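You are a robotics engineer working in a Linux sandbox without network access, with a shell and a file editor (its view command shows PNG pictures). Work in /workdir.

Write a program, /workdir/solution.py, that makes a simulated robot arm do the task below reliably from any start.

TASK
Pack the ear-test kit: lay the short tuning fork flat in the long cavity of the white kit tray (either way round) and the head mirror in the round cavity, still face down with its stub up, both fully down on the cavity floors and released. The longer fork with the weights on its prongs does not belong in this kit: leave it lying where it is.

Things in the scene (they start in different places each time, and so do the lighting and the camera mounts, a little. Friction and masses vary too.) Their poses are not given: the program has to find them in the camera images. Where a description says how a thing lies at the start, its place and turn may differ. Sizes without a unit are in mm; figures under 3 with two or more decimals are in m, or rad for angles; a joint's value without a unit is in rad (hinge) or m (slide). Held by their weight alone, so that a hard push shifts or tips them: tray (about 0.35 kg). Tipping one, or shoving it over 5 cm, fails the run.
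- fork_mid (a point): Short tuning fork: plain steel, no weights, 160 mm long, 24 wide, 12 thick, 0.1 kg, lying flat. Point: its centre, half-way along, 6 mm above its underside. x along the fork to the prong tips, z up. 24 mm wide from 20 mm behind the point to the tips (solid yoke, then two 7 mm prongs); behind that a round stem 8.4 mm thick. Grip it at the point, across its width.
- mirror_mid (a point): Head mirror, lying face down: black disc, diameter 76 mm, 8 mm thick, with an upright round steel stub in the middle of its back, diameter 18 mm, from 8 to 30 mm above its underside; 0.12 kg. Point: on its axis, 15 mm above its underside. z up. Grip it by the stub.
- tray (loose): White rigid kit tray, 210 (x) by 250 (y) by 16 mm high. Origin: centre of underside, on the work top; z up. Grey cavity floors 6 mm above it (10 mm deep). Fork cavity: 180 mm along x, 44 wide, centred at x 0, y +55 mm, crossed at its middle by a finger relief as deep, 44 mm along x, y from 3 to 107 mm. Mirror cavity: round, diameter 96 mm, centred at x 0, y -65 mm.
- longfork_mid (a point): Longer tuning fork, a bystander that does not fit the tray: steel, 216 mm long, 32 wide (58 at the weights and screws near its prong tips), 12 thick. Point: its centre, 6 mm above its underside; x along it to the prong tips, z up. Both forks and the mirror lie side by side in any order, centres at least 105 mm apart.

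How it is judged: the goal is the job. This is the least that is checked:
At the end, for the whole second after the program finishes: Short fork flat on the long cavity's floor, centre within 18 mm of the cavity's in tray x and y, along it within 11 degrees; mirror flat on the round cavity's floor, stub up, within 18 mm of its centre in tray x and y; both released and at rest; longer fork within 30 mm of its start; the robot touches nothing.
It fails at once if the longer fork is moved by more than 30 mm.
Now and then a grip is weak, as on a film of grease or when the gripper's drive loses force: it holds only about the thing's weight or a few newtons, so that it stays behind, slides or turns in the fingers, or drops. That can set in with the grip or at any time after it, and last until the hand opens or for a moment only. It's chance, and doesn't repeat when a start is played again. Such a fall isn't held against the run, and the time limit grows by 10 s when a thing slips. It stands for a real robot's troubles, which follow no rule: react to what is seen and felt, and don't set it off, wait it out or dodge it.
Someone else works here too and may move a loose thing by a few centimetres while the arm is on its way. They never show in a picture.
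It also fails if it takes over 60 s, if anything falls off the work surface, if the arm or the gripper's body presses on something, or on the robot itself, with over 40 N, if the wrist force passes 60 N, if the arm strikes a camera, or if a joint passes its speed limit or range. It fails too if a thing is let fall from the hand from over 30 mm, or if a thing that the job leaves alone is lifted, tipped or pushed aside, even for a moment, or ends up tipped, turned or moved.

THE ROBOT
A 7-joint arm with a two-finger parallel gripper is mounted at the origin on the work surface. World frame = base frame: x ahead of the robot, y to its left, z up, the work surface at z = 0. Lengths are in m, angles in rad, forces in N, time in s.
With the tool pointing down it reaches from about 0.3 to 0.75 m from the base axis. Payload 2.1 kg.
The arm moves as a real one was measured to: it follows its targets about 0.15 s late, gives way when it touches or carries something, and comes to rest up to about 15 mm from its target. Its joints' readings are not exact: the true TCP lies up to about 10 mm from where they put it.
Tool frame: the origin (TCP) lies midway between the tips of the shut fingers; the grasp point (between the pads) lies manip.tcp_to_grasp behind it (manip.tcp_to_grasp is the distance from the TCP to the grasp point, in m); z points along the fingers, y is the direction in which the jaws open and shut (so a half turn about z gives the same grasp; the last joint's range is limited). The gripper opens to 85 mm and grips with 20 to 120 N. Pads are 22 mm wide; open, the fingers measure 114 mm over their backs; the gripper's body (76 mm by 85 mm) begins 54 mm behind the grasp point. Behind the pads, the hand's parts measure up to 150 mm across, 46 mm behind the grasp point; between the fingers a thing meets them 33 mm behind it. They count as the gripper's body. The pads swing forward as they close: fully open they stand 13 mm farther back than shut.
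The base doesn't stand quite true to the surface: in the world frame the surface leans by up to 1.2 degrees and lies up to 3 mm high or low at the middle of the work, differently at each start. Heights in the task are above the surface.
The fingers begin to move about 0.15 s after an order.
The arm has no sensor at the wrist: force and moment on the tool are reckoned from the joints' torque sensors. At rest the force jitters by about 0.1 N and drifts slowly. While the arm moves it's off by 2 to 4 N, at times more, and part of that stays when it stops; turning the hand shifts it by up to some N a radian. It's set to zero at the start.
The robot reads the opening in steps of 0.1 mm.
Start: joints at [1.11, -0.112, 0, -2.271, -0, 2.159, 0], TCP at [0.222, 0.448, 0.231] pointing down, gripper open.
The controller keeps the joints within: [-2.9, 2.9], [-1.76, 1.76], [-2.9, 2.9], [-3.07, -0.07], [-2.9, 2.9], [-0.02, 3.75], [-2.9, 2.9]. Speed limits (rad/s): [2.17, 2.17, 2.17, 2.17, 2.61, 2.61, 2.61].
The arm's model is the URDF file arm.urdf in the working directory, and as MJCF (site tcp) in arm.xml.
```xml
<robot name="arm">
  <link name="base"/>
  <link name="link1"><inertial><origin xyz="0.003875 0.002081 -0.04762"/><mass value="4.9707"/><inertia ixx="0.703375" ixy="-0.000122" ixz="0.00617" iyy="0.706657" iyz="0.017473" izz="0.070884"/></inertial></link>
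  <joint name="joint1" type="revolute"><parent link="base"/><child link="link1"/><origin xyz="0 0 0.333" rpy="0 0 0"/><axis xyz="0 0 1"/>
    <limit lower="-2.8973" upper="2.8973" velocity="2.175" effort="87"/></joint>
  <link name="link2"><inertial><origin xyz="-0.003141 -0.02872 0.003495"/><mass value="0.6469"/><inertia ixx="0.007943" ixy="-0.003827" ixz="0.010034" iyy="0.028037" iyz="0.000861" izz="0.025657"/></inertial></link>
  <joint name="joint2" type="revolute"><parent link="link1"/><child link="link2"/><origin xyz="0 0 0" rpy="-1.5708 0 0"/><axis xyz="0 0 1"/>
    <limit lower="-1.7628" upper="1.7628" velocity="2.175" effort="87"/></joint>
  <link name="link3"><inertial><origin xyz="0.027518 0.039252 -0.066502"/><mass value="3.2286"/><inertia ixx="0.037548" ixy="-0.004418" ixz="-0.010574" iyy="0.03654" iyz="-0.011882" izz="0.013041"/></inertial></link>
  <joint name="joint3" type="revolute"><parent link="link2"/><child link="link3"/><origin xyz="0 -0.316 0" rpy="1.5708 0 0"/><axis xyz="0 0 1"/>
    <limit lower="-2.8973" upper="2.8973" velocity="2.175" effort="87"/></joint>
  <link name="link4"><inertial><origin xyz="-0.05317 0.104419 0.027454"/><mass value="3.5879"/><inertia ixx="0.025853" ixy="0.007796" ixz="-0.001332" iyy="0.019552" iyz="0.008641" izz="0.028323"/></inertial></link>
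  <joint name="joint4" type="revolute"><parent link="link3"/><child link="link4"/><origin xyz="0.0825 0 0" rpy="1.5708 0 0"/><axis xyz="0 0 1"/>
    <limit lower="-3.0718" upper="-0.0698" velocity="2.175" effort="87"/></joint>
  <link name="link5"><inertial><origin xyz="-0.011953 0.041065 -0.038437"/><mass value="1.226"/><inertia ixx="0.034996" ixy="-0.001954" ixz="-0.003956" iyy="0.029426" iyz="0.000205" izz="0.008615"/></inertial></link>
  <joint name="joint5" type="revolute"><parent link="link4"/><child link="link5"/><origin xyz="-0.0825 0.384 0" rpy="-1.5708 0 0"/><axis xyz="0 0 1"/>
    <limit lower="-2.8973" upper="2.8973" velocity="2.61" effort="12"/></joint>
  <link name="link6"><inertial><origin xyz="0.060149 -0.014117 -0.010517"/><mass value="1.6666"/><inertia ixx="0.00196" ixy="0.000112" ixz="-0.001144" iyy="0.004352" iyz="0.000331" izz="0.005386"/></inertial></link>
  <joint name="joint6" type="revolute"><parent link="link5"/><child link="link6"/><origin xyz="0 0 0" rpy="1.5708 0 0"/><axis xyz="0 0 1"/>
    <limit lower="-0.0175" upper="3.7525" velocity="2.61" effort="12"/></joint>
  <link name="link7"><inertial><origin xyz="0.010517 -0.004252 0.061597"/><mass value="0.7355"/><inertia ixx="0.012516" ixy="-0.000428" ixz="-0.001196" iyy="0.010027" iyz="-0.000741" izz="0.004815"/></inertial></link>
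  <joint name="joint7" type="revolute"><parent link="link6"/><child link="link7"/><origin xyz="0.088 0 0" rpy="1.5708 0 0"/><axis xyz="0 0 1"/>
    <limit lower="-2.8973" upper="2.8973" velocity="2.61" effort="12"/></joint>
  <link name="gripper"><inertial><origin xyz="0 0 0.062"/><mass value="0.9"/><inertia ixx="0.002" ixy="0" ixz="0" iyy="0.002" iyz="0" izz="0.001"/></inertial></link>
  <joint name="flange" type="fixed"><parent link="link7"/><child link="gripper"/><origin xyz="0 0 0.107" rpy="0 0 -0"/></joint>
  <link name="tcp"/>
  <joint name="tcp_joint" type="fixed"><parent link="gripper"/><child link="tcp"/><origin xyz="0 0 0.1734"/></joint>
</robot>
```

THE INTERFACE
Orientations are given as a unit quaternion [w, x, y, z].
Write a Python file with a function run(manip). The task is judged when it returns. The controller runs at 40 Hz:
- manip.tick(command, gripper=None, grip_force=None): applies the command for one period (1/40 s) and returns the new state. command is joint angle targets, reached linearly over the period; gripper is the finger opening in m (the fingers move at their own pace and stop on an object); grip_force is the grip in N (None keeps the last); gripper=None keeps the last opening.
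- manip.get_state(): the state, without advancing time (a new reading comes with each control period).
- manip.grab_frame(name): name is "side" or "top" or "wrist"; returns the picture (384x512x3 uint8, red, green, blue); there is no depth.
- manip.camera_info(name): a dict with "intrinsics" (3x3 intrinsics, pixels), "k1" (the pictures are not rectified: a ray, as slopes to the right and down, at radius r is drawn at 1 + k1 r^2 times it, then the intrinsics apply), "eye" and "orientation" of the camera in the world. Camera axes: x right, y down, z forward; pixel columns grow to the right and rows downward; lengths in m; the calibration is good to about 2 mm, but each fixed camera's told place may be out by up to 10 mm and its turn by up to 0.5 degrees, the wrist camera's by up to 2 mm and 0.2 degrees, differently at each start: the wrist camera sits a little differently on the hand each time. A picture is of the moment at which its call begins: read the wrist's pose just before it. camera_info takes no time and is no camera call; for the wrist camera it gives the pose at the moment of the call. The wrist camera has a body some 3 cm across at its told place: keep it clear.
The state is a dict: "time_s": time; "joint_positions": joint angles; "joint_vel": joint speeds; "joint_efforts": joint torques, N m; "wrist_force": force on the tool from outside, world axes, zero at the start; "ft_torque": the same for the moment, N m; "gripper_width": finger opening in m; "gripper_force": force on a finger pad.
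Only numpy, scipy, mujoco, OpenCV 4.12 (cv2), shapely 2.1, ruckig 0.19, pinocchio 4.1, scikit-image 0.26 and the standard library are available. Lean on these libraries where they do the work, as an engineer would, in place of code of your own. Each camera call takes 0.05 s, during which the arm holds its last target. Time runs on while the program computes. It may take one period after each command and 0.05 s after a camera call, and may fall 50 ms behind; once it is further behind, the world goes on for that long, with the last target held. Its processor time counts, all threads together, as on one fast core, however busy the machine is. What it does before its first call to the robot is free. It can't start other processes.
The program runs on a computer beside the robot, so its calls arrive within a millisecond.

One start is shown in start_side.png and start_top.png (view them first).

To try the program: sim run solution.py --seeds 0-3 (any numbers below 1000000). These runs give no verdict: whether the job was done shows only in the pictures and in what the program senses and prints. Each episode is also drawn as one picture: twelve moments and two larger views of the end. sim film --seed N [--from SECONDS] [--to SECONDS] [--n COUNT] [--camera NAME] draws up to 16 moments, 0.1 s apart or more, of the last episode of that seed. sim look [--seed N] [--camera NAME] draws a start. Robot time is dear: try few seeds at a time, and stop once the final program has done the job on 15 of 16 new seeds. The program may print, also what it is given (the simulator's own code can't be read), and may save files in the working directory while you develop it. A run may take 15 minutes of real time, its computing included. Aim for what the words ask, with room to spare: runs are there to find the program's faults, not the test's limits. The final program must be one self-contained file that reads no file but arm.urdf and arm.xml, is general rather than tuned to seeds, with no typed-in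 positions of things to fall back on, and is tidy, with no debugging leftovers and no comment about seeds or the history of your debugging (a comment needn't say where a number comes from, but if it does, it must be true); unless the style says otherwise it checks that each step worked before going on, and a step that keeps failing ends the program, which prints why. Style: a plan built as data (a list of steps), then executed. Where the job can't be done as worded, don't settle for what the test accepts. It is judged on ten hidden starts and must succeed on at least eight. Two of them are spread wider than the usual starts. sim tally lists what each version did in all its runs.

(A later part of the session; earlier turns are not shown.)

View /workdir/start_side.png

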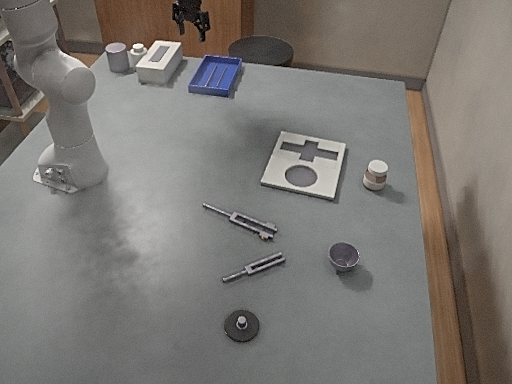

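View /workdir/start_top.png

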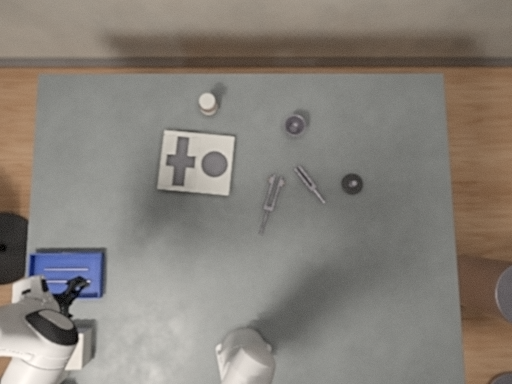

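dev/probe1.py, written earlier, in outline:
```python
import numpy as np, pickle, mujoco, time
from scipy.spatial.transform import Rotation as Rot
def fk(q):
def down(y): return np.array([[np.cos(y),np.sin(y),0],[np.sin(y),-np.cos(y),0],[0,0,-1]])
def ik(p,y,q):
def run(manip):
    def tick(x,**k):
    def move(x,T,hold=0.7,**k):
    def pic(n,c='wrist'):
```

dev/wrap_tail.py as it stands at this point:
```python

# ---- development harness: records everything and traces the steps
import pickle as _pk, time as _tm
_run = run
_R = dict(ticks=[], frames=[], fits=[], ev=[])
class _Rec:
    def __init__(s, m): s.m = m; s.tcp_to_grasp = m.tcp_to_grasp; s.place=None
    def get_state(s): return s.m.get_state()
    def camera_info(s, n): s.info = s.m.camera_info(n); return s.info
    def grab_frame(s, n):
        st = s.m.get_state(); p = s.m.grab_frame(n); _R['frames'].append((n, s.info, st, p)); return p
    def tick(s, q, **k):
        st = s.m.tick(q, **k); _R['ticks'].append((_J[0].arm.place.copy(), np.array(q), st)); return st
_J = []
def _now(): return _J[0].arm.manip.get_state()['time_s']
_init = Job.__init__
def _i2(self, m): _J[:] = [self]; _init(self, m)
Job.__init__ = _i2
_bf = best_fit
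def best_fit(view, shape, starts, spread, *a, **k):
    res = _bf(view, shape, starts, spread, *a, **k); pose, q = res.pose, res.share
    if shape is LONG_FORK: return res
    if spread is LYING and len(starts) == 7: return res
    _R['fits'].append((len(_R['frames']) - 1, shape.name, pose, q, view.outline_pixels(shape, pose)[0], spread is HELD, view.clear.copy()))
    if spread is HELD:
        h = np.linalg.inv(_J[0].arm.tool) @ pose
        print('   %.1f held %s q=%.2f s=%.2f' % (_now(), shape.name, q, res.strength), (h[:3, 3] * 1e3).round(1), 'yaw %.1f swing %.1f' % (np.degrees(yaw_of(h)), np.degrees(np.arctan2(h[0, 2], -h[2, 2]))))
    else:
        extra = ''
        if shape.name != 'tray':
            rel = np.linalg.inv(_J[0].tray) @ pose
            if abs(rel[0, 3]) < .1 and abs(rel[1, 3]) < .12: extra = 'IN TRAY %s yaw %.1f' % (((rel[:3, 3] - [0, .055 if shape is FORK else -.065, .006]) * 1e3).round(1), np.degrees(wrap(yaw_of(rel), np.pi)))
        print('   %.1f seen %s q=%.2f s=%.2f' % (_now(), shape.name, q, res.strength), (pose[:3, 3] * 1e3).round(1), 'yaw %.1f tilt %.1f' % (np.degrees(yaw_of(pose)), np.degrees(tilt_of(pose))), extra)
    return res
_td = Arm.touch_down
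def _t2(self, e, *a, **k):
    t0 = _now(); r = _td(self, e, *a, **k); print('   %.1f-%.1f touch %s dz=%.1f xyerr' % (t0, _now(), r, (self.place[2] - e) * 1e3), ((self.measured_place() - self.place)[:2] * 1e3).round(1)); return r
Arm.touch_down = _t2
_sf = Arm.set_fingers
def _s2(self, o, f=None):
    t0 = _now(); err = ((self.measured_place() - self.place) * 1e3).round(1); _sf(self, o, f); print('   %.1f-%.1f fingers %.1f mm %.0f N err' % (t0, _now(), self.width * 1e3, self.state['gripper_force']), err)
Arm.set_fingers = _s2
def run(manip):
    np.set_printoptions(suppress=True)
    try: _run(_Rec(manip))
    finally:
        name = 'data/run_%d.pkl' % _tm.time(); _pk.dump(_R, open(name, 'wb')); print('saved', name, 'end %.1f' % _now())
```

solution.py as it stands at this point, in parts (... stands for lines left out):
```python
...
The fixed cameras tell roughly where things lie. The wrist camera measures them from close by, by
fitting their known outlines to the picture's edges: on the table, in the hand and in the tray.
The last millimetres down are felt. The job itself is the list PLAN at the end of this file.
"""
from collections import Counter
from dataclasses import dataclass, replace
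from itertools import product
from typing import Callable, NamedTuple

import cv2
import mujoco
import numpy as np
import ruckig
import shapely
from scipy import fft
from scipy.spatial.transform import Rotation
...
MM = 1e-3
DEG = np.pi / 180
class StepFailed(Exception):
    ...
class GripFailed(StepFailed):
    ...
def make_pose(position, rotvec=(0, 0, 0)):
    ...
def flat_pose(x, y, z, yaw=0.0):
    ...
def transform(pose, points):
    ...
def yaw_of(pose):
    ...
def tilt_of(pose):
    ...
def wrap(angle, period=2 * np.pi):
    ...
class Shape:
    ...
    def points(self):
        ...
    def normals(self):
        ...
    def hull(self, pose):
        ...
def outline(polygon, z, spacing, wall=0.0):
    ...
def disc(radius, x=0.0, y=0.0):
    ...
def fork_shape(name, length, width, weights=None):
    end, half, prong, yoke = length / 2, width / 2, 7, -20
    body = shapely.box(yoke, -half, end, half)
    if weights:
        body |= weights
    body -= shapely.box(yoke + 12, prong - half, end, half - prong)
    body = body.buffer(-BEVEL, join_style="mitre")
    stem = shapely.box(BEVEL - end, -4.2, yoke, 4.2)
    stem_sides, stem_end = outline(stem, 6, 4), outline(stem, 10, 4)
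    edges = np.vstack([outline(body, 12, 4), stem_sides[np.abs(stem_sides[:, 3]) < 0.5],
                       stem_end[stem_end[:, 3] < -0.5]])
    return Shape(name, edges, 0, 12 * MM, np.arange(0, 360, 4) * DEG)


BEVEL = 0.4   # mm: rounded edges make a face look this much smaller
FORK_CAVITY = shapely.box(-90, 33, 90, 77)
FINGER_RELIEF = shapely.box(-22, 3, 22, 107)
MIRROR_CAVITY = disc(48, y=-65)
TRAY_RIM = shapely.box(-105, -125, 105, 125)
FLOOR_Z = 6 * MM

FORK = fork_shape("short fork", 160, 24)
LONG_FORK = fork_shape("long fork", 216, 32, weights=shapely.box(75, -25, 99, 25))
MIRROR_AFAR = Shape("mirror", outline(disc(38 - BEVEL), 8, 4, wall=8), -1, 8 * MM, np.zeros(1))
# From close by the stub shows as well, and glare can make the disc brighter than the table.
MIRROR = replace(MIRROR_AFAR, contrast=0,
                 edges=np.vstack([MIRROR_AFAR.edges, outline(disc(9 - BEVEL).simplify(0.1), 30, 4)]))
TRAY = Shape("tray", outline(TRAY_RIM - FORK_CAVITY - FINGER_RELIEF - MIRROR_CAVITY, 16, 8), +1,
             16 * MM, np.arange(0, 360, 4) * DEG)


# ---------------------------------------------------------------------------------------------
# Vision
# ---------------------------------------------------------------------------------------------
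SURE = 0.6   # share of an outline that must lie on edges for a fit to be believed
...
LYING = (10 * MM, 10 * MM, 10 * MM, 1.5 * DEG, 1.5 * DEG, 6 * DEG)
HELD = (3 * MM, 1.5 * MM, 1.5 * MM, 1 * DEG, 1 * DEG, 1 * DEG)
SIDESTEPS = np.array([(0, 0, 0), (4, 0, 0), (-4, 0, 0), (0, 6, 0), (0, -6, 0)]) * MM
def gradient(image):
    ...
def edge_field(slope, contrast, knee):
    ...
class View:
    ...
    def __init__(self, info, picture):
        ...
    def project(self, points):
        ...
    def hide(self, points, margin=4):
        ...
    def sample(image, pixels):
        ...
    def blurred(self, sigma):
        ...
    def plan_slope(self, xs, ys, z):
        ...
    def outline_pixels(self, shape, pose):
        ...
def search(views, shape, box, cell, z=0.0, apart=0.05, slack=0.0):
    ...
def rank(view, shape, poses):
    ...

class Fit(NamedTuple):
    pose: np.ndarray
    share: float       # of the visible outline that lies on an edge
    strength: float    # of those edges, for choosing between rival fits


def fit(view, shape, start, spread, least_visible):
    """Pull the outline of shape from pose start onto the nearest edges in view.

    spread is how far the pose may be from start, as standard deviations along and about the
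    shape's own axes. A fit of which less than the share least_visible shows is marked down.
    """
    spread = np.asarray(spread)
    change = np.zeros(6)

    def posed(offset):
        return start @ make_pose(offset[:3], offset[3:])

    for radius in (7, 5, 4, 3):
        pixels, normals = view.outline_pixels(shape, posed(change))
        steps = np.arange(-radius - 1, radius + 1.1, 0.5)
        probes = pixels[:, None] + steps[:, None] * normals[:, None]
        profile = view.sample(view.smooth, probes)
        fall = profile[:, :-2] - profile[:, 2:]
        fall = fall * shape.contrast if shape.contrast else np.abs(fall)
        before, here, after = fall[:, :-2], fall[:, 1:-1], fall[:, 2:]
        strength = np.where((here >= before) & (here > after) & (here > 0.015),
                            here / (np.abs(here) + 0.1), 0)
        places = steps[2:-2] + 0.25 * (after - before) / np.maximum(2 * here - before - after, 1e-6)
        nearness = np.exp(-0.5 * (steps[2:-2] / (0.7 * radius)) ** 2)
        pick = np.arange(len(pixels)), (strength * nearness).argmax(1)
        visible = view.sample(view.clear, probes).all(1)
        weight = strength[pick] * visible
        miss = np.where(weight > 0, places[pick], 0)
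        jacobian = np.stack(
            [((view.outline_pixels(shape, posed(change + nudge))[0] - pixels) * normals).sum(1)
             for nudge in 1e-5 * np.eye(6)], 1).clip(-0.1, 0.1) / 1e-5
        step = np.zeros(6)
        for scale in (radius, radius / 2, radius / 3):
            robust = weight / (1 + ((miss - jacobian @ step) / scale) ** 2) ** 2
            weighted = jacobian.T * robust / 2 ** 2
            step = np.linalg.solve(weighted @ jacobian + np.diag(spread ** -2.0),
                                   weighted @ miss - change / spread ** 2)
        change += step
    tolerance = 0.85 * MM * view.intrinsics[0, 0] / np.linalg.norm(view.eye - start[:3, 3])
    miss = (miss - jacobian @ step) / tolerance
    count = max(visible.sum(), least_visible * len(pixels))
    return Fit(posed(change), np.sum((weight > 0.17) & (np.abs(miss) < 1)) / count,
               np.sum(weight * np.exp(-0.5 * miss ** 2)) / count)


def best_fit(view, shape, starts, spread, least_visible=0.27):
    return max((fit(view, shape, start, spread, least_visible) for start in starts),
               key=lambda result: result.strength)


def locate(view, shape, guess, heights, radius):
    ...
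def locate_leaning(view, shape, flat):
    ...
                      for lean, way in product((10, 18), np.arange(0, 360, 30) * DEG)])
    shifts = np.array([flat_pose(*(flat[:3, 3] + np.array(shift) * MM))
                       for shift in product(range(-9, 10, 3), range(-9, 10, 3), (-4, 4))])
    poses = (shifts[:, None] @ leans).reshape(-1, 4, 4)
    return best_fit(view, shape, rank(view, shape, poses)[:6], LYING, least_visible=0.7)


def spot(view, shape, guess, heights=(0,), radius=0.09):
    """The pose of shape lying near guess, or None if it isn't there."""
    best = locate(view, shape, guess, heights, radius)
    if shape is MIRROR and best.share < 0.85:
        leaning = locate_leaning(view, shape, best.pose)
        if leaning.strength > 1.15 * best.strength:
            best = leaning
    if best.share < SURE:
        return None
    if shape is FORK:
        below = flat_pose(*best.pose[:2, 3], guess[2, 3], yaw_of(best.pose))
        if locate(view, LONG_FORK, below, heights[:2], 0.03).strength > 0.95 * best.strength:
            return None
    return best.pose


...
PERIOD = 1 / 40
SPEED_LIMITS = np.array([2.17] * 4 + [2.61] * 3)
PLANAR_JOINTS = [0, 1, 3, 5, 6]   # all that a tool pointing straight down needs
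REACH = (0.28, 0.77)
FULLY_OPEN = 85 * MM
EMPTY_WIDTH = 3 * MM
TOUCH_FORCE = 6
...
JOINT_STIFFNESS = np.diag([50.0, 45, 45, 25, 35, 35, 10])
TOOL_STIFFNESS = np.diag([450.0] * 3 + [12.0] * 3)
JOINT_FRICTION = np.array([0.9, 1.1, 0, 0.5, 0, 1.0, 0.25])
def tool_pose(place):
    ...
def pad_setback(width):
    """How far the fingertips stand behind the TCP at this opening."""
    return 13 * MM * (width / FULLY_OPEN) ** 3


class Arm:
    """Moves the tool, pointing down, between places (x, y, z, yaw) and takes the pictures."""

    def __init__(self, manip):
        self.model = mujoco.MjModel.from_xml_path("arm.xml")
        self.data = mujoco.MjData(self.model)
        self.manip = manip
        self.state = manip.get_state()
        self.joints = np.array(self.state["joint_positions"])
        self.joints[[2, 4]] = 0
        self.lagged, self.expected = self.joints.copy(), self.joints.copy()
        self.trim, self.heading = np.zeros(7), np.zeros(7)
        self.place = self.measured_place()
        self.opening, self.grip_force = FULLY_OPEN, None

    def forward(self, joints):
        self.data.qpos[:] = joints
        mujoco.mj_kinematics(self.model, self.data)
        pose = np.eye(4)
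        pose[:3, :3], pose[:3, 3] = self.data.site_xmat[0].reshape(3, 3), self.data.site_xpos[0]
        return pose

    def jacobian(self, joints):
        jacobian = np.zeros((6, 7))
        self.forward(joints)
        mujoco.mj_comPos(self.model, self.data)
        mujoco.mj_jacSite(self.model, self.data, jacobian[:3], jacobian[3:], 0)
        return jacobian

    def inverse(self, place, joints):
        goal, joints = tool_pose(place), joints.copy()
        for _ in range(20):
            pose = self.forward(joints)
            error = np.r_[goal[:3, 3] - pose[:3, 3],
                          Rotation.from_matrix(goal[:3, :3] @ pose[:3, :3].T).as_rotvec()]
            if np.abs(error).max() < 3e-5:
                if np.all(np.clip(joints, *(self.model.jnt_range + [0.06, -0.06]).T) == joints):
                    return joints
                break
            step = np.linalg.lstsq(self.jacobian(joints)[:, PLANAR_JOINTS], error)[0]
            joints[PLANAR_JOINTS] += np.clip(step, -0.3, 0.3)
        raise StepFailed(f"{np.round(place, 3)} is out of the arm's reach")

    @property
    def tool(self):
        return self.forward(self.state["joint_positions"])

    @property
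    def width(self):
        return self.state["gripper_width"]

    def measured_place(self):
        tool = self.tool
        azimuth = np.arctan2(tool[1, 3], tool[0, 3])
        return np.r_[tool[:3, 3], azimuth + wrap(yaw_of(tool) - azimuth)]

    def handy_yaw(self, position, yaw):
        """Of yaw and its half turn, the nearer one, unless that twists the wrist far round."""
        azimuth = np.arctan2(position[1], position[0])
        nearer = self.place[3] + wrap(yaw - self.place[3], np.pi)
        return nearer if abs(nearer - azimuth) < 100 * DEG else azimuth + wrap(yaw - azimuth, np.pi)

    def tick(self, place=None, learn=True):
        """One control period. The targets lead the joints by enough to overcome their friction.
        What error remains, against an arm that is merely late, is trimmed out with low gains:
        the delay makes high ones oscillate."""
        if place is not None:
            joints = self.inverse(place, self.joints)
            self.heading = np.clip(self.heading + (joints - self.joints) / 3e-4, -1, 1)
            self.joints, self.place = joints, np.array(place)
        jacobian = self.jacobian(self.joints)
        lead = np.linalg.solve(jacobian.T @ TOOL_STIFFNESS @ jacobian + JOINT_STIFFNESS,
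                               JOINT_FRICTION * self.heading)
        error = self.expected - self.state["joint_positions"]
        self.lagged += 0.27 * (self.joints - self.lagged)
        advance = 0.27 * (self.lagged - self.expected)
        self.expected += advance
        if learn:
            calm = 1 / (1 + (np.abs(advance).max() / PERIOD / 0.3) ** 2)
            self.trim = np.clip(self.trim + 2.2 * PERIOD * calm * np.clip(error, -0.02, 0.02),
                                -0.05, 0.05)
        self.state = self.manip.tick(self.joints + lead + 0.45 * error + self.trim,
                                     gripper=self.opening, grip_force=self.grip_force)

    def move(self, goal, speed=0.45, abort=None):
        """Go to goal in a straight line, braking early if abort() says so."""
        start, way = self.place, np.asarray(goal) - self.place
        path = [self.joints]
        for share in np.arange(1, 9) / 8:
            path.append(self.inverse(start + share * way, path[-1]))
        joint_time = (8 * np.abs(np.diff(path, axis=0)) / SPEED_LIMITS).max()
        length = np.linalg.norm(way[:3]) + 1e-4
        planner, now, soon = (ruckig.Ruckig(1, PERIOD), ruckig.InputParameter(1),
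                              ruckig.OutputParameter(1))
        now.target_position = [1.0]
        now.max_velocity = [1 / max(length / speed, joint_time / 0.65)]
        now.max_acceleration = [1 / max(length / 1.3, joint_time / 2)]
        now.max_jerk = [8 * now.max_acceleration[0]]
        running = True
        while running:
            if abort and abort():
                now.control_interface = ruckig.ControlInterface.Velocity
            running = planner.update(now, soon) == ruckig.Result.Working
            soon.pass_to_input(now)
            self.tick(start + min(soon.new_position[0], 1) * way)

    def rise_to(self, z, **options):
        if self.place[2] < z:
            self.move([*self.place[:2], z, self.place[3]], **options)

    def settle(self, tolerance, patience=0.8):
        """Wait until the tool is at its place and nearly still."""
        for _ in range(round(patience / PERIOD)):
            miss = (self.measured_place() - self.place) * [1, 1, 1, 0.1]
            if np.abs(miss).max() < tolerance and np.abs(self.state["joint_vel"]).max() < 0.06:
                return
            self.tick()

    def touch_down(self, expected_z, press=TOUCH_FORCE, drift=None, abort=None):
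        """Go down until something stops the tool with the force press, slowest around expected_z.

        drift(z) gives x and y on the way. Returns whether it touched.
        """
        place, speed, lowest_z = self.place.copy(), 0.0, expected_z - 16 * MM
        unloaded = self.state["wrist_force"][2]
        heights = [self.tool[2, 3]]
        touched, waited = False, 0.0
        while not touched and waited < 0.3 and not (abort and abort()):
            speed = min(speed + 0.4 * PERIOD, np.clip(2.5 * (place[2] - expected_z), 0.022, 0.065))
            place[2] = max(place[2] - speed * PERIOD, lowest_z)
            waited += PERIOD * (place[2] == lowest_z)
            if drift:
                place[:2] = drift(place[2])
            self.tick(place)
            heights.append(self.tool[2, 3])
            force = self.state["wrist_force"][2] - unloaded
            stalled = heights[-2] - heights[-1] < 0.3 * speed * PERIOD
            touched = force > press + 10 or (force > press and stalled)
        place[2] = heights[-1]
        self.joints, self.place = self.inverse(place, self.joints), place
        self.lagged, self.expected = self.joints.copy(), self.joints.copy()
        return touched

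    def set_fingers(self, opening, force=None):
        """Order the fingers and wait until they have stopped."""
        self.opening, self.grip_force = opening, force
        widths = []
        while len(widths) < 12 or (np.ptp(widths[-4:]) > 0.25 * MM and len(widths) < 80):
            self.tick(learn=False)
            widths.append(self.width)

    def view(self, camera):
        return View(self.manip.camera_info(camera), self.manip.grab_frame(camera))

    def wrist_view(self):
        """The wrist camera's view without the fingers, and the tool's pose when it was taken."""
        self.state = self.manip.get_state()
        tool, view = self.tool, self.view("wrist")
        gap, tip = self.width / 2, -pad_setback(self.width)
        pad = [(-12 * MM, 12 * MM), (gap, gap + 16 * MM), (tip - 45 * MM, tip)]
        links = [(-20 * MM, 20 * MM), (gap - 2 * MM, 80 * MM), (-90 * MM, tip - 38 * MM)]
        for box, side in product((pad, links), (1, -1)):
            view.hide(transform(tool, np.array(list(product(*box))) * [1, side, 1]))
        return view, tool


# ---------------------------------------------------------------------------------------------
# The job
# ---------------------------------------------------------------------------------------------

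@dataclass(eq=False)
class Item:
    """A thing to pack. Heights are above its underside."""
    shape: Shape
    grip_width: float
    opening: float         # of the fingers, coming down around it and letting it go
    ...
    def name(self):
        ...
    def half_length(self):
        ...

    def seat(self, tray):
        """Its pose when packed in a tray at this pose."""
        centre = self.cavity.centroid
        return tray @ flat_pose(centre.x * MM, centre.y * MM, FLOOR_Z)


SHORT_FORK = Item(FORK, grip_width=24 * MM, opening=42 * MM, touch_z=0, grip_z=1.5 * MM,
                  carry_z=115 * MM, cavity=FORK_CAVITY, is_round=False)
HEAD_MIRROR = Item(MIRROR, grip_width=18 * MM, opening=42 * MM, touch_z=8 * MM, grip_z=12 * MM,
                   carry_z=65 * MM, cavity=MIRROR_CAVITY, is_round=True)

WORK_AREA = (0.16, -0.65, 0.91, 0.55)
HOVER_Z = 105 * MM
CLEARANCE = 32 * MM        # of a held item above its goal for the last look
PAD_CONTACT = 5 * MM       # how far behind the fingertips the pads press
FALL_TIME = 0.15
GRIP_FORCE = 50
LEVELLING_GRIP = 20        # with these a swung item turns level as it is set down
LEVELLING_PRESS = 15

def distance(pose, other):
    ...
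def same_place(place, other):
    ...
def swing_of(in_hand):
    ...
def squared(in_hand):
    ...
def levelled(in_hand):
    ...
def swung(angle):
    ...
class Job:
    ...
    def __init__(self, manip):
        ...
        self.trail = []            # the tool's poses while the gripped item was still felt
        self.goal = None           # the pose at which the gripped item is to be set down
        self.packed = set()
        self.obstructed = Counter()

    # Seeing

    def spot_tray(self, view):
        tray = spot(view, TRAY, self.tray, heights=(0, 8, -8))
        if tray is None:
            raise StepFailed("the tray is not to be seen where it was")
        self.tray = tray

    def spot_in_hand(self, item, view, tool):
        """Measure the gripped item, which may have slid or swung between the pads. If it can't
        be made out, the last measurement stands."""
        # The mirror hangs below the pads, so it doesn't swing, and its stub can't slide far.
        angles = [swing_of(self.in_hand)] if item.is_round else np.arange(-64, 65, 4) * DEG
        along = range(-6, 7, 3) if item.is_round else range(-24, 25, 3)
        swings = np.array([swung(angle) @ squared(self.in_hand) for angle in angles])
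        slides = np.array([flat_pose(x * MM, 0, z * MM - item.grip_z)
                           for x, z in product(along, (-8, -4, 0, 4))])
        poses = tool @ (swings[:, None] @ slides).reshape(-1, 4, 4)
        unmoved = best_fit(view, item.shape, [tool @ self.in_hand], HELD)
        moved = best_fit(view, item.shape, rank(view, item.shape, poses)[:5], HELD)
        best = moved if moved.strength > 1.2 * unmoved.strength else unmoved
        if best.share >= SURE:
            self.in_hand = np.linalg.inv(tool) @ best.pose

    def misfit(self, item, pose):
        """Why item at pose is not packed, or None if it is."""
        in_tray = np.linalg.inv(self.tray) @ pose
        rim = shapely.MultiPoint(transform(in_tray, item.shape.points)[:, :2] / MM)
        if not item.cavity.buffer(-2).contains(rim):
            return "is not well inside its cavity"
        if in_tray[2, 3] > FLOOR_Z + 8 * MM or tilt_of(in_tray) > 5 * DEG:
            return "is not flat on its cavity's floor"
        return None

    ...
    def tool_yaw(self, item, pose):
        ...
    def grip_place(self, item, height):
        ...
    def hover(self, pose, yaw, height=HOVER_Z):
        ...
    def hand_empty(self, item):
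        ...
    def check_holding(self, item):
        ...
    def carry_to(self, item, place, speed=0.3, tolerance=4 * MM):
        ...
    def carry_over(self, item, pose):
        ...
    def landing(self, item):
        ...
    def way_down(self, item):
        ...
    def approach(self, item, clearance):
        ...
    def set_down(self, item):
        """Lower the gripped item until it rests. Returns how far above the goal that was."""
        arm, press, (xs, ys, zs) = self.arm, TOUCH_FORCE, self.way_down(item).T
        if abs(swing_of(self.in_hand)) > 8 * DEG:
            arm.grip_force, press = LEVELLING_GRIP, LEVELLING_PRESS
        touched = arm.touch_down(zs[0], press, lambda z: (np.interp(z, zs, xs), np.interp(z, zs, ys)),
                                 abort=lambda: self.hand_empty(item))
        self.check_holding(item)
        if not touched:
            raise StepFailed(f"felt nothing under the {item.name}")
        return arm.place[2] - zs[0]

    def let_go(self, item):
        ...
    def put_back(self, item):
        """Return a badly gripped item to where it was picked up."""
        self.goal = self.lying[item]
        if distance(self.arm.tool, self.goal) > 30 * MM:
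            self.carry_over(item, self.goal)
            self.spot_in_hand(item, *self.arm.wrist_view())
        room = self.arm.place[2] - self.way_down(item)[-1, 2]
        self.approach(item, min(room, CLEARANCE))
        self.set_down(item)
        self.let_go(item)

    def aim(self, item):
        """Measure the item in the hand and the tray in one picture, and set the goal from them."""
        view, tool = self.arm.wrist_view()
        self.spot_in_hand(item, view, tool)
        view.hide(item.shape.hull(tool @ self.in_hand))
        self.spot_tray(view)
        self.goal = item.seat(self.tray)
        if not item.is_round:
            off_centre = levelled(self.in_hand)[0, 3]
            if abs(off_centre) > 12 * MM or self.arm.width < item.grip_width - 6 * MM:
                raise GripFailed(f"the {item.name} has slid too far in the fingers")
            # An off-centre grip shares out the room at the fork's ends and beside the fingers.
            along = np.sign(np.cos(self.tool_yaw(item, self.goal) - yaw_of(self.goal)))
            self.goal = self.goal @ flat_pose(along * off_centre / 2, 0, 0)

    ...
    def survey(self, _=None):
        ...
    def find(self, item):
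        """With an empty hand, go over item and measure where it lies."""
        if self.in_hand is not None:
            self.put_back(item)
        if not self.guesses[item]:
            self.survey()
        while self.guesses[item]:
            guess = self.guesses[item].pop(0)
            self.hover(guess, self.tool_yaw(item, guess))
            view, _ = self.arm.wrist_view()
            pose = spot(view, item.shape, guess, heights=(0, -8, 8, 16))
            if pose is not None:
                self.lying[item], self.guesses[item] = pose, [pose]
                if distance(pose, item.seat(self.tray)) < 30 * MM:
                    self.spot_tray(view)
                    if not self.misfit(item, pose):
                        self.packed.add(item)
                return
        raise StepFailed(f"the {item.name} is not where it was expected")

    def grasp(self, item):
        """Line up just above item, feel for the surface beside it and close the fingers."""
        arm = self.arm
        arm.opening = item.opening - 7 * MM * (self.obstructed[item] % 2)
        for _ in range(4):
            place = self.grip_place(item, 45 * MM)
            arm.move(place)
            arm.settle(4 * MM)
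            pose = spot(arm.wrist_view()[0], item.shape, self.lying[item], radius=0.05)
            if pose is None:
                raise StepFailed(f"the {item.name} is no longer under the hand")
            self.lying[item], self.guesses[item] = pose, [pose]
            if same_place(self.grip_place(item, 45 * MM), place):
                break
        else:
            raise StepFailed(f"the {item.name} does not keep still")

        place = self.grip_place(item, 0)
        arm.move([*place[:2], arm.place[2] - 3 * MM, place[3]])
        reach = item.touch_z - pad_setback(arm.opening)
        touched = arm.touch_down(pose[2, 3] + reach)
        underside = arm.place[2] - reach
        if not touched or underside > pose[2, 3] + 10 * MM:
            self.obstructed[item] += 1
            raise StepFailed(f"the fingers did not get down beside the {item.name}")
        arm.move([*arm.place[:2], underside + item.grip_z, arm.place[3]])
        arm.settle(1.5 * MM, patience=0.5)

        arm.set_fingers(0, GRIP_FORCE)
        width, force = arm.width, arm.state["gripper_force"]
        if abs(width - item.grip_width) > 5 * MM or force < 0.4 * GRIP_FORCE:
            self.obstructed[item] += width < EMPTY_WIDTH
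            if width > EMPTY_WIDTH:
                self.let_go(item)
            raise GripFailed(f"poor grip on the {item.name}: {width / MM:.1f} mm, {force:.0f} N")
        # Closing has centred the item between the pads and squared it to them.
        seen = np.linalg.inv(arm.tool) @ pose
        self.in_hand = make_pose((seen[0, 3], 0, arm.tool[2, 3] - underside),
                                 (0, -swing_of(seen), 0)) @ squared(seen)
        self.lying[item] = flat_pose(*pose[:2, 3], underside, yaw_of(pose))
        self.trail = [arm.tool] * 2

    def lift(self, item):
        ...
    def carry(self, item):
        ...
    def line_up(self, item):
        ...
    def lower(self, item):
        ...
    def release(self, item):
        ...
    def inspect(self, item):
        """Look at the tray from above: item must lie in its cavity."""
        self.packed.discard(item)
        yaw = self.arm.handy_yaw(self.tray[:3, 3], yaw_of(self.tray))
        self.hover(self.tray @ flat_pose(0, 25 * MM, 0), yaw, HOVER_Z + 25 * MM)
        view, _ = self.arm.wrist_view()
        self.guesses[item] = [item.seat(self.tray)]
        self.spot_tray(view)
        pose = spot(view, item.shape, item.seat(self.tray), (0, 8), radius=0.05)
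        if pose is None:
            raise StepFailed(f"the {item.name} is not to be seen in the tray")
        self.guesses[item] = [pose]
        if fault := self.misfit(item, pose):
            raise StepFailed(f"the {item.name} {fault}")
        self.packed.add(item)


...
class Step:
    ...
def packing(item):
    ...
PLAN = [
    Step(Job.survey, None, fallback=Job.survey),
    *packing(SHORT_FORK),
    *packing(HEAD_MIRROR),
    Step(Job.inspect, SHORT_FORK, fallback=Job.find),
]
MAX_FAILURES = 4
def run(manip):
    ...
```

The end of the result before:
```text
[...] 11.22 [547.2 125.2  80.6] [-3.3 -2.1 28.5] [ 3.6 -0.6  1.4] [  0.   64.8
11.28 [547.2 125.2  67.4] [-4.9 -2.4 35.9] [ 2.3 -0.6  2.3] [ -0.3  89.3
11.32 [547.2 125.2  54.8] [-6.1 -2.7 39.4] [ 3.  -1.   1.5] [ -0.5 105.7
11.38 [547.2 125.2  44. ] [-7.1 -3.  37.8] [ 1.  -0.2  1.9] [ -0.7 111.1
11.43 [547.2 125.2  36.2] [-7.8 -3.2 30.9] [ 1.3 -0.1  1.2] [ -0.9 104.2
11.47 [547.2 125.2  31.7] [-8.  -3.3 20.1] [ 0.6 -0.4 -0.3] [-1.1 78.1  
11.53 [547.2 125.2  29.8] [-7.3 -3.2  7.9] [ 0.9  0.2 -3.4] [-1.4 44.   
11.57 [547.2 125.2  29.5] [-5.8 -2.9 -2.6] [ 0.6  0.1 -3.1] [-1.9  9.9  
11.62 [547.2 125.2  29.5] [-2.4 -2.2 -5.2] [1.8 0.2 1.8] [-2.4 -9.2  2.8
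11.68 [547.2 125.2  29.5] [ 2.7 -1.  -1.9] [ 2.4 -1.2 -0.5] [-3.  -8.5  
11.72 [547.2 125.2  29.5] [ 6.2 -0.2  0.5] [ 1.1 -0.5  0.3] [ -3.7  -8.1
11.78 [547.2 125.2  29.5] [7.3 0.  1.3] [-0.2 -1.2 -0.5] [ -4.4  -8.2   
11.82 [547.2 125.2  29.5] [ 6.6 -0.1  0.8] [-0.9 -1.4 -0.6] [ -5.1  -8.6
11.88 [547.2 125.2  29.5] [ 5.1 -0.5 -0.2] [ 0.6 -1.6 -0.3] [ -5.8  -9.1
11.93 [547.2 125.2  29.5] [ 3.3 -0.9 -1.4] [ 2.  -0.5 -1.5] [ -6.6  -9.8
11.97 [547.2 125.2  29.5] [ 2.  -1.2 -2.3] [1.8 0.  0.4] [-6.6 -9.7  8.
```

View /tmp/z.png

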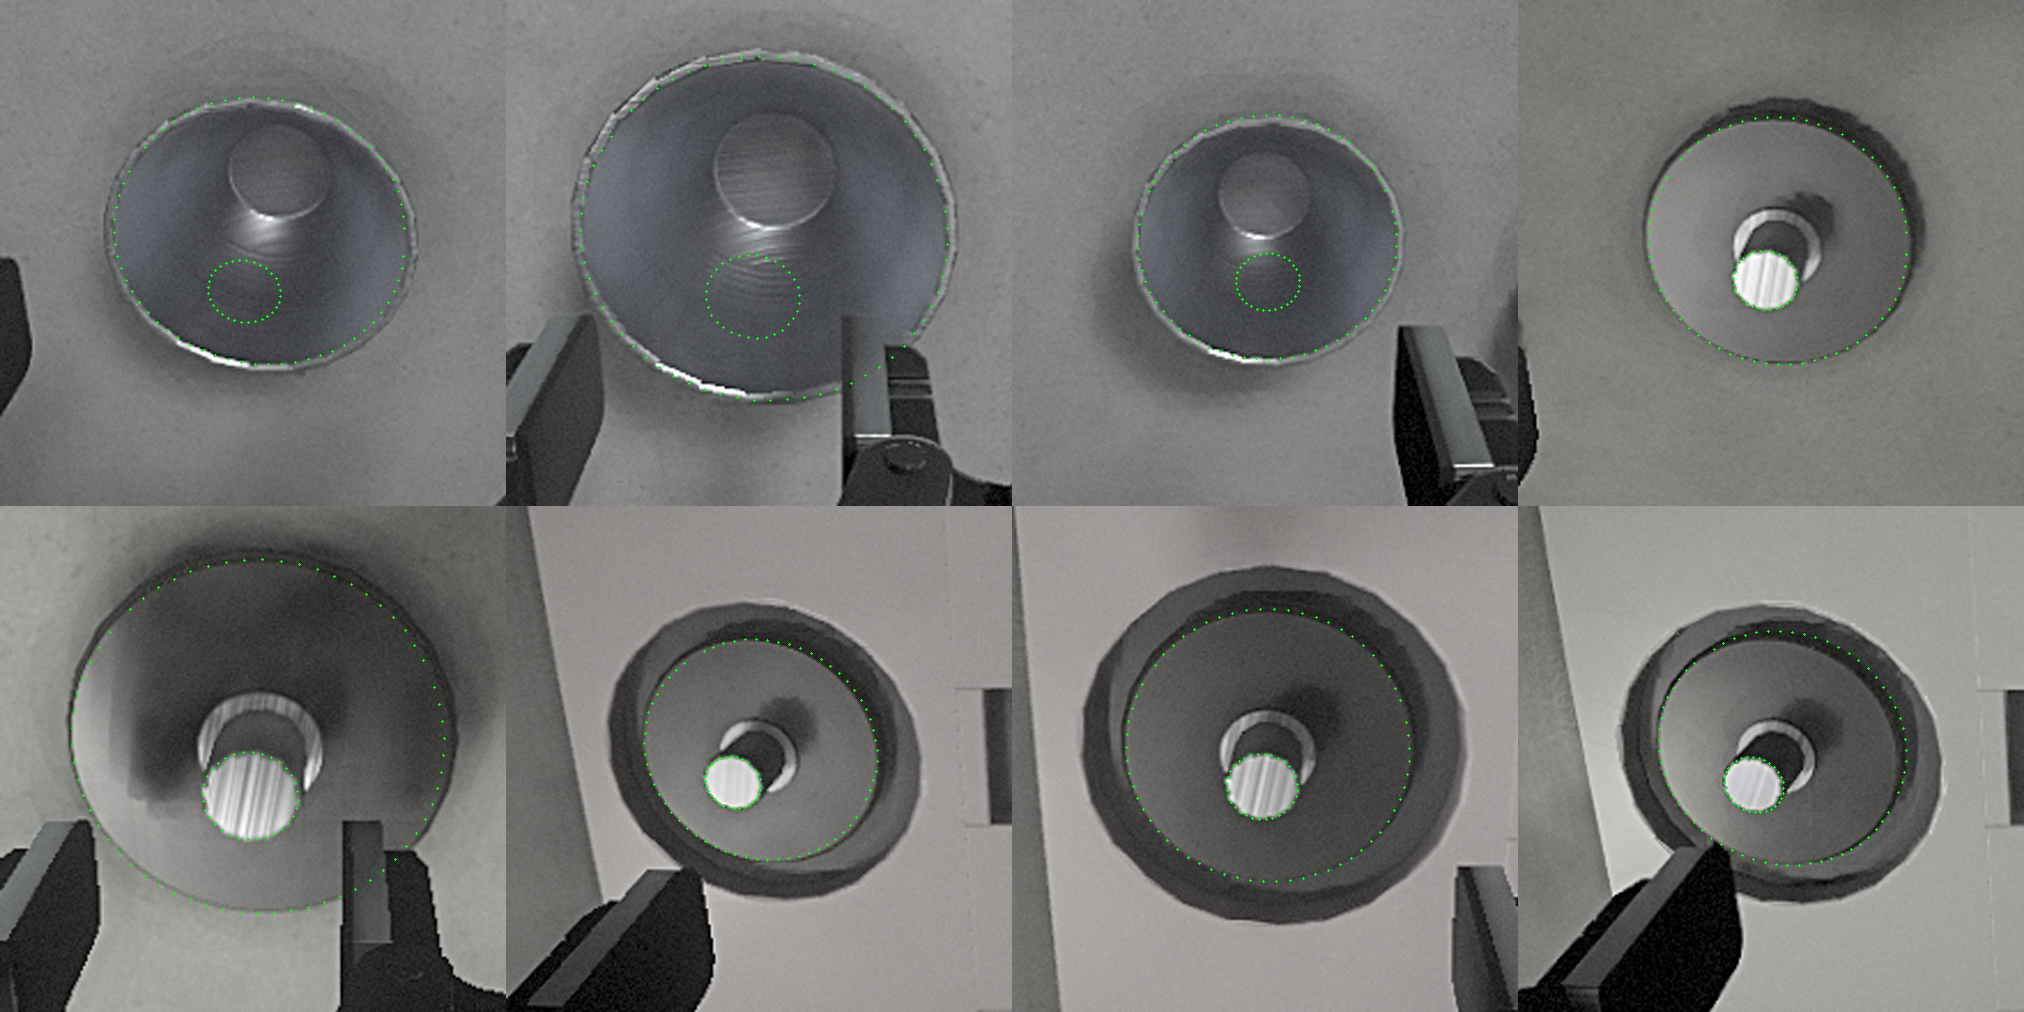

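```bash
cd /workdir; python - <<'E'
s=open('solution.py').read()
def rep(a,b):
    global s
    assert s.count(a)==1,(s.count(a),a)
    s=s.replace(a,b)
a=s.index('MIRROR_AFAR = Shape'); b=s.index('TRAY = Shape')
s=s[:a]+'''DISC = Shape("disc", outline(disc(38 - BEVEL), 8, 4, wall=8), -1, 8 * MM, np.zeros(1))
STUB = Shape("stub", outline(disc(9 - BEVEL).simplify(0.1), 30, 4), 0, 30 * MM, np.zeros(1))
MIRROR = replace(DISC, name="mirror", edges=np.vstack([DISC.edges, STUB.edges]), contrast=0)
# Under glare the disc's top is bright, and its top edge shows rather than the foot of its wall.
GLARING_MIRROR = replace(MIRROR, edges=MIRROR.edges * [1, 1, 1, 1, 1, 0])
'''+s[b:]
s=s.replace('MIRROR_AFAR','DISC')
a=s.index('def spot(view'); b=s.index('# ------',a)
s=s[:a]+'''def spot_tray(view, guess):
    """The pose of the tray near guess, or None if it isn't there."""
    best = locate(view, TRAY, guess, (0, 8, -8), 0.09)
    return best.pose if best.share >= SURE else None


def spot_fork(view, guess, heights, radius):
    """The pose of the short fork near guess; None if it isn't there or it is the long one."""
    best = locate(view, FORK, guess, heights, radius)
    if best.share < SURE:
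        return None
    below = flat_pose(*best.pose[:2, 3], guess[2, 3], yaw_of(best.pose))
    rival = locate(view, LONG_FORK, below, heights[:2], 0.03)
    return best.pose if rival.strength < 0.95 * best.strength else None


def spot_mirror(view, guess, heights, radius):
    """The pose of the mirror near guess; None if it isn't there. Only the stub tells it apart
    from other round things."""
    best = max((locate(view, shape, guess, heights, radius) for shape in (MIRROR, GLARING_MIRROR)),
               key=strength_of)
    if best.share < 0.85:
        leaning = locate_leaning(view, MIRROR, best.pose)
        if leaning.strength > 1.15 * best.strength:
            best = leaning
    stub = fit(view, STUB, best.pose, np.array(HELD) / 3, least_visible=0.7)
    return best.pose if min(best.share, stub.share) >= SURE else None


'''+s[b:]
rep('''def fit(view, shape''','''strength_of = attrgetter("strength")


def fit(view, shape''')
rep('key=lambda result: result.strength)','key=strength_of)')
rep('from typing import','from operator import attrgetter\nfrom typing import')
rep('''    def spot_tray(self, view):
        tray = spot(view, TRAY, self.tray, heights=(0, 8, -8))''','''    def track_tray(self, view):
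        tray = spot_tray(view, self.tray)''')
s=s.replace('self.spot_tray(','self.track_tray(').replace('spot_in_hand','track_in_hand')
rep('''    shape: Shape
    grip_width''','''    shape: Shape
    spot: Callable
    grip_width''')
a=s.index('SHORT_FORK = Item'); b=s.index('WORK_AREA =')
s=s[:a]+'''SHORT_FORK = Item(FORK, spot_fork, grip_width=24 * MM, opening=42 * MM, touch_z=0,
                  grip_z=1.5 * MM, carry_z=115 * MM, cavity=FORK_CAVITY, is_round=False)
HEAD_MIRROR = Item(MIRROR, spot_mirror, grip_width=18 * MM, opening=42 * MM, touch_z=8 * MM,
                   grip_z=12 * MM, carry_z=65 * MM, cavity=MIRROR_CAVITY, is_round=True)

'''+s[b:]
rep('pose = spot(view, item.shape, guess, heights=(0, -8, 8, 16))','pose = item.spot(view, guess, heights=(0, -8, 8, 16), radius=0.09)')
rep('pose = spot(arm.wrist_view()[0], item.shape, self.lying[item], radius=0.05)','pose = item.spot(arm.wrist_view()[0], self.lying[item], heights=(0,), radius=0.05)')
rep('pose = spot(view, item.shape, item.seat(self.tray), (0, 8), radius=0.05)','pose = item.spot(view, item.seat(self.tray), heights=(0, 8), radius=0.05)')
rep('''    def misfit(self, item, pose):
        """Why item at pose is not packed, or None if it is."""
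        in_tray = np.linalg.inv(self.tray) @ pose
''','''    def misfit(self, item, pose, view):
        """Why item, seen in view at pose, is not packed, or None if it is."""
        in_tray = np.linalg.inv(self.tray) @ pose
        # Distance is what a picture tells least well: nothing lies below the cavity's floor.
        to_eye = transform(np.linalg.inv(self.tray), view.eye) - in_tray[:3, 3]
        in_tray[:3, 3] += to_eye * max(FLOOR_Z - in_tray[2, 3], 0) / to_eye[2]
''')
s=s.replace('self.misfit(item, pose)','self.misfit(item, pose, view)')
rep('''            place = self.grip_place(item, 45 * MM)
''','''            place = self.grip_place(item, item.touch_z + READY_Z)
''')
rep('same_place(self.grip_place(item, 45 * MM), place)','same_place(self.grip_place(item, item.touch_z + READY_Z), place)')
rep('CLEARANCE = 32','READY_Z = 45 * MM          # of the fingertips above what they will touch, for the last look\nCLEARANCE = 32')
rep('''        now.max_acceleration = [1 / max(length / 1.3, joint_time / 2)]
''','''        # Going down is gentler, as the arm overshoots when it brakes hard.
        now.max_acceleration = [1 / max(length / 1.3, joint_time / 2, -way[2] / 0.55)]
''')
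rep('''        arm, press, (xs, ys, zs) = self.arm, TOUCH_FORCE, self.way_down(item).T
''','''        arm, press, (*xy, zs) = self.arm, TOUCH_FORCE, self.way_down(item).T
''')
rep('lambda z: (np.interp(z, zs, xs), np.interp(z, zs, ys))','lambda z: [np.interp(z, zs, axis) for axis in xy]')
open('solution.py','w').write(s)
w=open('dev/wrap_tail.py').read()
w=w.replace("if spread is LYING and len(starts) == 7: return res","if spread is LYING and len(starts) == 7: return res")
open('dev/wrap_tail.py','w').write(w)
E
cat > dev/replay2.py <<'E'
import sys,pickle,glob,time; sys.path.insert(0,'.')
import solution as S; from solution import *
np.set_printoptions(suppress=True,precision=1)
class M:
    def get_state(s): return s.f[2]
    def camera_info(s,n): return s.f[1]
    def grab_frame(s,n): return s.f[3]
ff=S.fit; L=[]; lo=S.locate; B=[]
def f2(v,sh,*a,**k):
    r=ff(v,sh,*a,**k)
    if sh is STUB: L.append(r)
    return r
def l2(*a): r=lo(*a); B.append(r); return r
S.fit=f2; S.locate=l2
for fn in sorted(glob.glob('data/run_*')):
    R=pickle.load(open(fn,'rb')); m=M(); m.f=R['frames'][0]; J=Job(m); done=set(); print(fn)
    for k,name,pose,q,px,held,_ in R['fits']:
        if name!='mirror' or held or k in done: continue
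        done.add(k); m.f=R['frames'][k]; v,tool=J.arm.wrist_view(); B.clear(); t=time.process_time()
        p=spot_mirror(v,flat_pose(*pose[:2,3],np.clip(pose[2,3],0,12e-3)),(0,-8,8,16),.09)
        print('  %.1f'%m.f[2]['time_s'],'was',pose[:3,3]*1e3,None if p is None else (p[:3,3]*1e3,round(float(np.degrees(tilt_of(p))))),'stub %.2f'%L[-1].share,['%.2f %.2f z%.0f'%(*b[1:],b.pose[2,3]*1e3) for b in B],'%.2f'%(time.process_time()-t))
E
python dev/replay2.py; python - <<'E'
import sys,pickle,glob,numpy as np; sys.path.insert(0,'dev')
from probe1 import fk
for fn in ('data/run_1799220935.pkl','data/run_1799220947.pkl'):
    T=pickle.load(open(fn,'rb'))['ticks']; e=np.array([fk(s['joint_positions'])[0][2]-x[2] for x,c,s in T]); z=np.array([x[2] for x,c,s in T])
    k=[i for i in range(1,len(z)-1) if e[i]<-.003 and e[i]<e[i-1] and e[i]<=e[i+1] and z[i]<=z[max(0,i-15):i+1].min()+1e-5]
    print([(round(T[i][2]['time_s'],1),round(z[i]*1e3),round(e[i]*1e3,1)) for i in k])
E
```

```text
data/run_1799219710.pkl
  18.7 was [ 600.5 -115.2   -0.6] (array([ 596.4, -113.4,    7.2]), 0) stub 1.00 ['0.97 0.64 z3', '0.98 0.64 z7'] 0.11
  19.9 was [ 598.5 -113.8    1.8] (array([ 597.6, -113.5,    3.8]), 1) stub 0.94 ['0.97 0.63 z4', '0.95 0.63 z6'] 0.11
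  31.5 was [550.8  68.1   9.3] (array([548.2,  71.1,  15.8]), 0) stub 1.00 ['0.93 0.60 z12', '0.96 0.61 z16'] 0.11
  32.5 was [550.3  69.3   6.3] (array([546.3,  70.6,  14.5]), 0) stub 0.91 ['0.91 0.55 z12', '0.95 0.57 z15'] 0.11
  33.7 was [538.7  74.1   5.8] (array([545.8,  71.4,  13.7]), 0) stub 0.91 ['0.93 0.57 z10', '0.93 0.59 z14'] 0.11
  35.2 was [548.6  69.9   9.4] (array([545.9,  70.8,  14.5]), 0) stub 0.94 ['0.88 0.55 z11', '0.95 0.57 z15'] 0.11
  36.4 was [548.3  69.7   8.7] (array([545.9,  71.4,  13.7]), 0) stub 0.88 ['0.94 0.58 z11', '0.92 0.60 z14'] 0.11
  47.0 was [550.6  68.3   9.5] (array([548. ,  71.2,  16. ]), 0) stub 0.97 ['0.96 0.59 z12', '0.96 0.61 z16'] 0.11
data/run_1799220028.pkl
  18.3 was [ 520.4 -153.5   -1.5] (array([ 517.9, -153. ,    2.5]), 1) stub 1.00 ['0.94 0.63 z-2', '0.97 0.64 z3'] 0.11
  19.6 was [ 520.3 -152.7   -1.3] (array([ 518.6, -152.2,    1.2]), 1) stub 1.00 ['0.96 0.61 z-1', '1.00 0.63 z1'] 0.11
  30.0 was [620.9  39.9   7.8] (array([621.2,  39.7,   7.3]), 2) stub 1.00 ['0.96 0.62 z7', '0.98 0.61 z8'] 0.11
data/run_1799220030.pkl
  19.0 was [ 504.  -430.4    2.4] (array([ 503.9, -430.5,    2.4]), 2) stub 1.00 ['1.00 0.61 z2', '0.94 0.60 z5'] 0.11
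  20.1 was [ 503.3 -429.9    3.2] (array([ 503.8, -429.4,    2.3]), 1) stub 1.00 ['0.99 0.57 z2', '0.94 0.57 z5'] 0.11
  31.7 was [596.4 220.8   6.9] (array([596.5, 220.8,   6.9]), 1) stub 1.00 ['0.95 0.59 z7', '0.91 0.58 z11'] 0.11
data/run_1799220031.pkl
  17.5 was [ 612.7 -293.4   -2.1] (array([ 610.7, -292.3,    1.6]), 1) stub 1.00 ['0.99 0.62 z-2', '0.99 0.62 z2'] 0.12
  18.7 was [ 612.8 -292.6   -2.6] (array([ 612.9, -292.7,   -2.7]), 1) stub 1.00 ['0.97 0.62 z-3', '0.99 0.60 z0'] 0.12
  29.6 was [520.4 139.7   8.3] (array([520.6, 139.5,   7.9]), 1) stub 1.00 ['0.93 0.58 z8', '0.94 0.57 z14'] 0.11
data/run_1799220361.pkl
data/run_1799220365.pkl
data/run_1799220482.pkl
  37.8 was [ 633.2 -306.2    2.5] (array([ 633.3, -306.3,    2.4]), 1) stub 1.00 ['0.97 0.62 z2', '0.96 0.61 z7'] 0.11
  39.0 was [ 632.2 -305.2    3. ] (array([ 630.6, -304.4,    5.6]), 1) stub 0.94 ['0.96 0.61 z3', '0.95 0.61 z6'] 0.11
  49.8 was [694.7 139.4  10.3] (array([692.7, 140.4,  12.5]), 10) stub 1.00 ['0.61 0.37 z10', '0.62 0.37 z21'] 0.17
  50.8 was [690.7 141.6  13.4] (array([689.7, 141.7,  13.2]), 10) stub 1.00 ['0.70 0.39 z13', '0.67 0.36 z18'] 0.16
  52.2 was [690.2 141.7  13.4] (array([689.6, 141.7,  12.6]), 10) stub 0.91 ['0.65 0.35 z15', '0.64 0.35 z15'] 0.16
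  61.9 was [677.4 122.2   6.4] (array([677.4, 122.2,   6.4]), 1) stub 1.00 ['0.91 0.48 z6', '0.84 0.45 z10'] 0.11
data/run_1799220528.pkl
  29.2 was [ 553.4 -124.7   -2.8] (array([ 553.4, -124.7,   -2.7]), 0) stub 1.00 ['0.97 0.62 z-3', '0.94 0.60 z1'] 0.11
  30.6 was [ 552.7 -124.1   -2.4] (array([ 552.6, -124. ,   -2.3]), 0) stub 0.97 ['1.00 0.64 z-2', '1.00 0.63 z0'] 0.11
  38.7 was [568.   -1.8   9.1] (array([567.2,  -0.1,   9.4]), 19) stub 1.00 ['0.60 0.36 z8', '0.55 0.35 z9'] 0.16
  39.6 was [564.   -5.1  13. ] (array([567.5,   2.6,   9.8]), 19) stub 0.94 ['0.60 0.35 z13', '0.66 0.38 z11'] 0.16
data/run_1799220861.pkl
  28.5 was [ 553.7 -124.8   -3.3] (array([ 553.8, -124.8,   -3.4]), 0) stub 1.00 ['0.98 0.63 z-3', '0.95 0.61 z2'] 0.11
  29.8 was [ 552.6 -124.    -2.2] (array([ 552.7, -124. ,   -2.3]), 0) stub 1.00 ['1.00 0.64 z-2', '0.97 0.63 z-0'] 0.11
  38.0 was [568.6  -1.9   7.2] (array([567.9,  -0.3,   9.3]), 19) stub 0.97 ['0.58 0.36 z7', '0.61 0.37 z4'] 0.16
  39.7 was [566.5   2.4   9.8] (array([566.2,   2. ,   8.6]), 20) stub 0.88 ['0.69 0.39 z8', '0.71 0.41 z15'] 0.16
  49.7 was [547.1  78.5   8.6] (array([545.8,  79.9,  11.3]), 1) stub 1.00 ['0.96 0.63 z8', '0.96 0.64 z11'] 0.11
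data/run_1799220908.pkl
  20.1 was [780.7 -71.5  24.1] None stub 0.16 ['0.61 0.33 z24', '0.68 0.36 z28'] 0.16
  21.3 was [776.5 -68.6  30.1] None stub 0.28 ['0.69 0.37 z30', '0.70 0.39 z29'] 0.16
  26.2 was [788.  -49.1  23.2] None stub 0.22 ['0.71 0.38 z23', '0.74 0.42 z23'] 0.16
  27.4 was [785.5 -48.2  28.7] None stub 0.22 ['0.63 0.34 z29', '0.69 0.37 z30'] 0.16
  31.2 was [793.2 -54.7  24.6] None stub 0.25 ['0.73 0.36 z24', '0.73 0.40 z25'] 0.16
  32.4 was [791.2 -52.8  29.9] None stub 0.28 ['0.70 0.37 z29', '0.71 0.40 z29'] 0.16
  37.1 was [803.4 -34.8  22.8] None stub 0.25 ['0.75 0.39 z22', '0.75 0.43 z24'] 0.16
  38.5 was [802.6 -34.4  26.3] None stub 0.25 ['0.65 0.33 z29', '0.66 0.38 z30'] 0.16
data/run_1799220935.pkl
  17.4 was [ 621.5 -223.4    2.1] (array([ 622.7, -223.9,    0.3]), 1) stub 0.94 ['0.95 0.56 z2', '0.98 0.61 z0'] 0.11
  18.6 was [ 620.3 -222.3    3.2] (array([ 620.2, -222.3,    3.2]), 1) stub 0.88 ['0.95 0.57 z3', '0.96 0.56 z2'] 0.11
  28.8 was [649.4  37.    7.5] (array([651.6,  34.8,   2.7]), 1) stub 1.00 ['0.89 0.56 z8', '0.97 0.65 z3'] 0.11
data/run_1799220947.pkl
  18.1 was [ 648.9 -192.   -12.1] (array([ 646. , -190. ,   -6.6]), 1) stub 1.00 ['0.82 0.55 z-12', '0.99 0.62 z-7'] 0.11
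  19.4 was [ 645.6 -189.8   -8.5] (array([ 642.4, -187.2,   -2.9]), 1) stub 0.94 ['0.94 0.52 z-3', '0.98 0.52 z-6'] 0.11
  30.1 was [517.3  20.3  -8.7] (array([514.1,  25.4,  -0.6]), 1) stub 1.00 ['0.76 0.56 z-9', '1.00 0.67 z-1'] 0.11
  31.3 was [512.8  30.1  -1.5] (array([510.9,  30.8,   1.2]), 1) stub 1.00 ['0.92 0.54 z-2', '0.98 0.59 z1'] 0.11
  32.5 was [517.3  20.4  -8.9] (array([514.3,  25.4,  -0.9]), 1) stub 1.00 ['0.75 0.57 z-10', '1.00 0.69 z-1'] 0.11
  33.7 was [512.9  30.   -1.9] (array([511.1,  30.9,   1.4]), 1) stub 1.00 ['0.94 0.56 z-2', '0.99 0.60 z1'] 0.11
  34.9 was [517.1  20.5  -8.6] (array([514.2,  25.4,  -0.8]), 1) stub 1.00 ['0.74 0.57 z-10', '1.00 0.68 z-1'] 0.11
  36.1 was [512.9  30.1  -1.7] (array([511.1,  30.8,   1.3]), 1) stub 1.00 ['0.94 0.56 z-2', '0.98 0.60 z1'] 0.11
  37.3 was [516.6  21.6  -6.9] (array([514.2,  25.5,  -0.8]), 1) stub 1.00 ['0.77 0.57 z-10', '1.00 0.68 z-1'] 0.11
[(2.6, 105, np.float64(-3.3)), (3.9, 48, np.float64(-8.9)), (9.0, 116, np.float64(-3.8)), (10.8, 50, np.float64(-11.7)), (11.5, 50, np.float64(-3.4)), (17.3, 105, np.float64(-5.4)), (18.2, 47, np.float64(-10.3)), (18.7, 47, np.float64(-3.4)), (22.6, 82, np.float64(-7.5)), (24.4, 59, np.float64(-6.8))]
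[(2.6, 105, np.float64(-5.5)), (3.9, 41, np.float64(-7.8)), (10.3, 116, np.float64(-5.3)), (11.4, 49, np.float64(-11.0)), (12.1, 49, np.float64(-3.6)), (18.0, 105, np.float64(-5.5)), (19.0, 33, np.float64(-11.1)), (19.5, 33, np.float64(-4.0)), (23.4, 82, np.float64(-12.0)), (23.9, 82, np.float64(-5.7)), (25.3, 56, np.float64(-8.3)), (25.8, 56, np.float64(-3.5)), (31.1, 96, np.float64(-6.2))]
```

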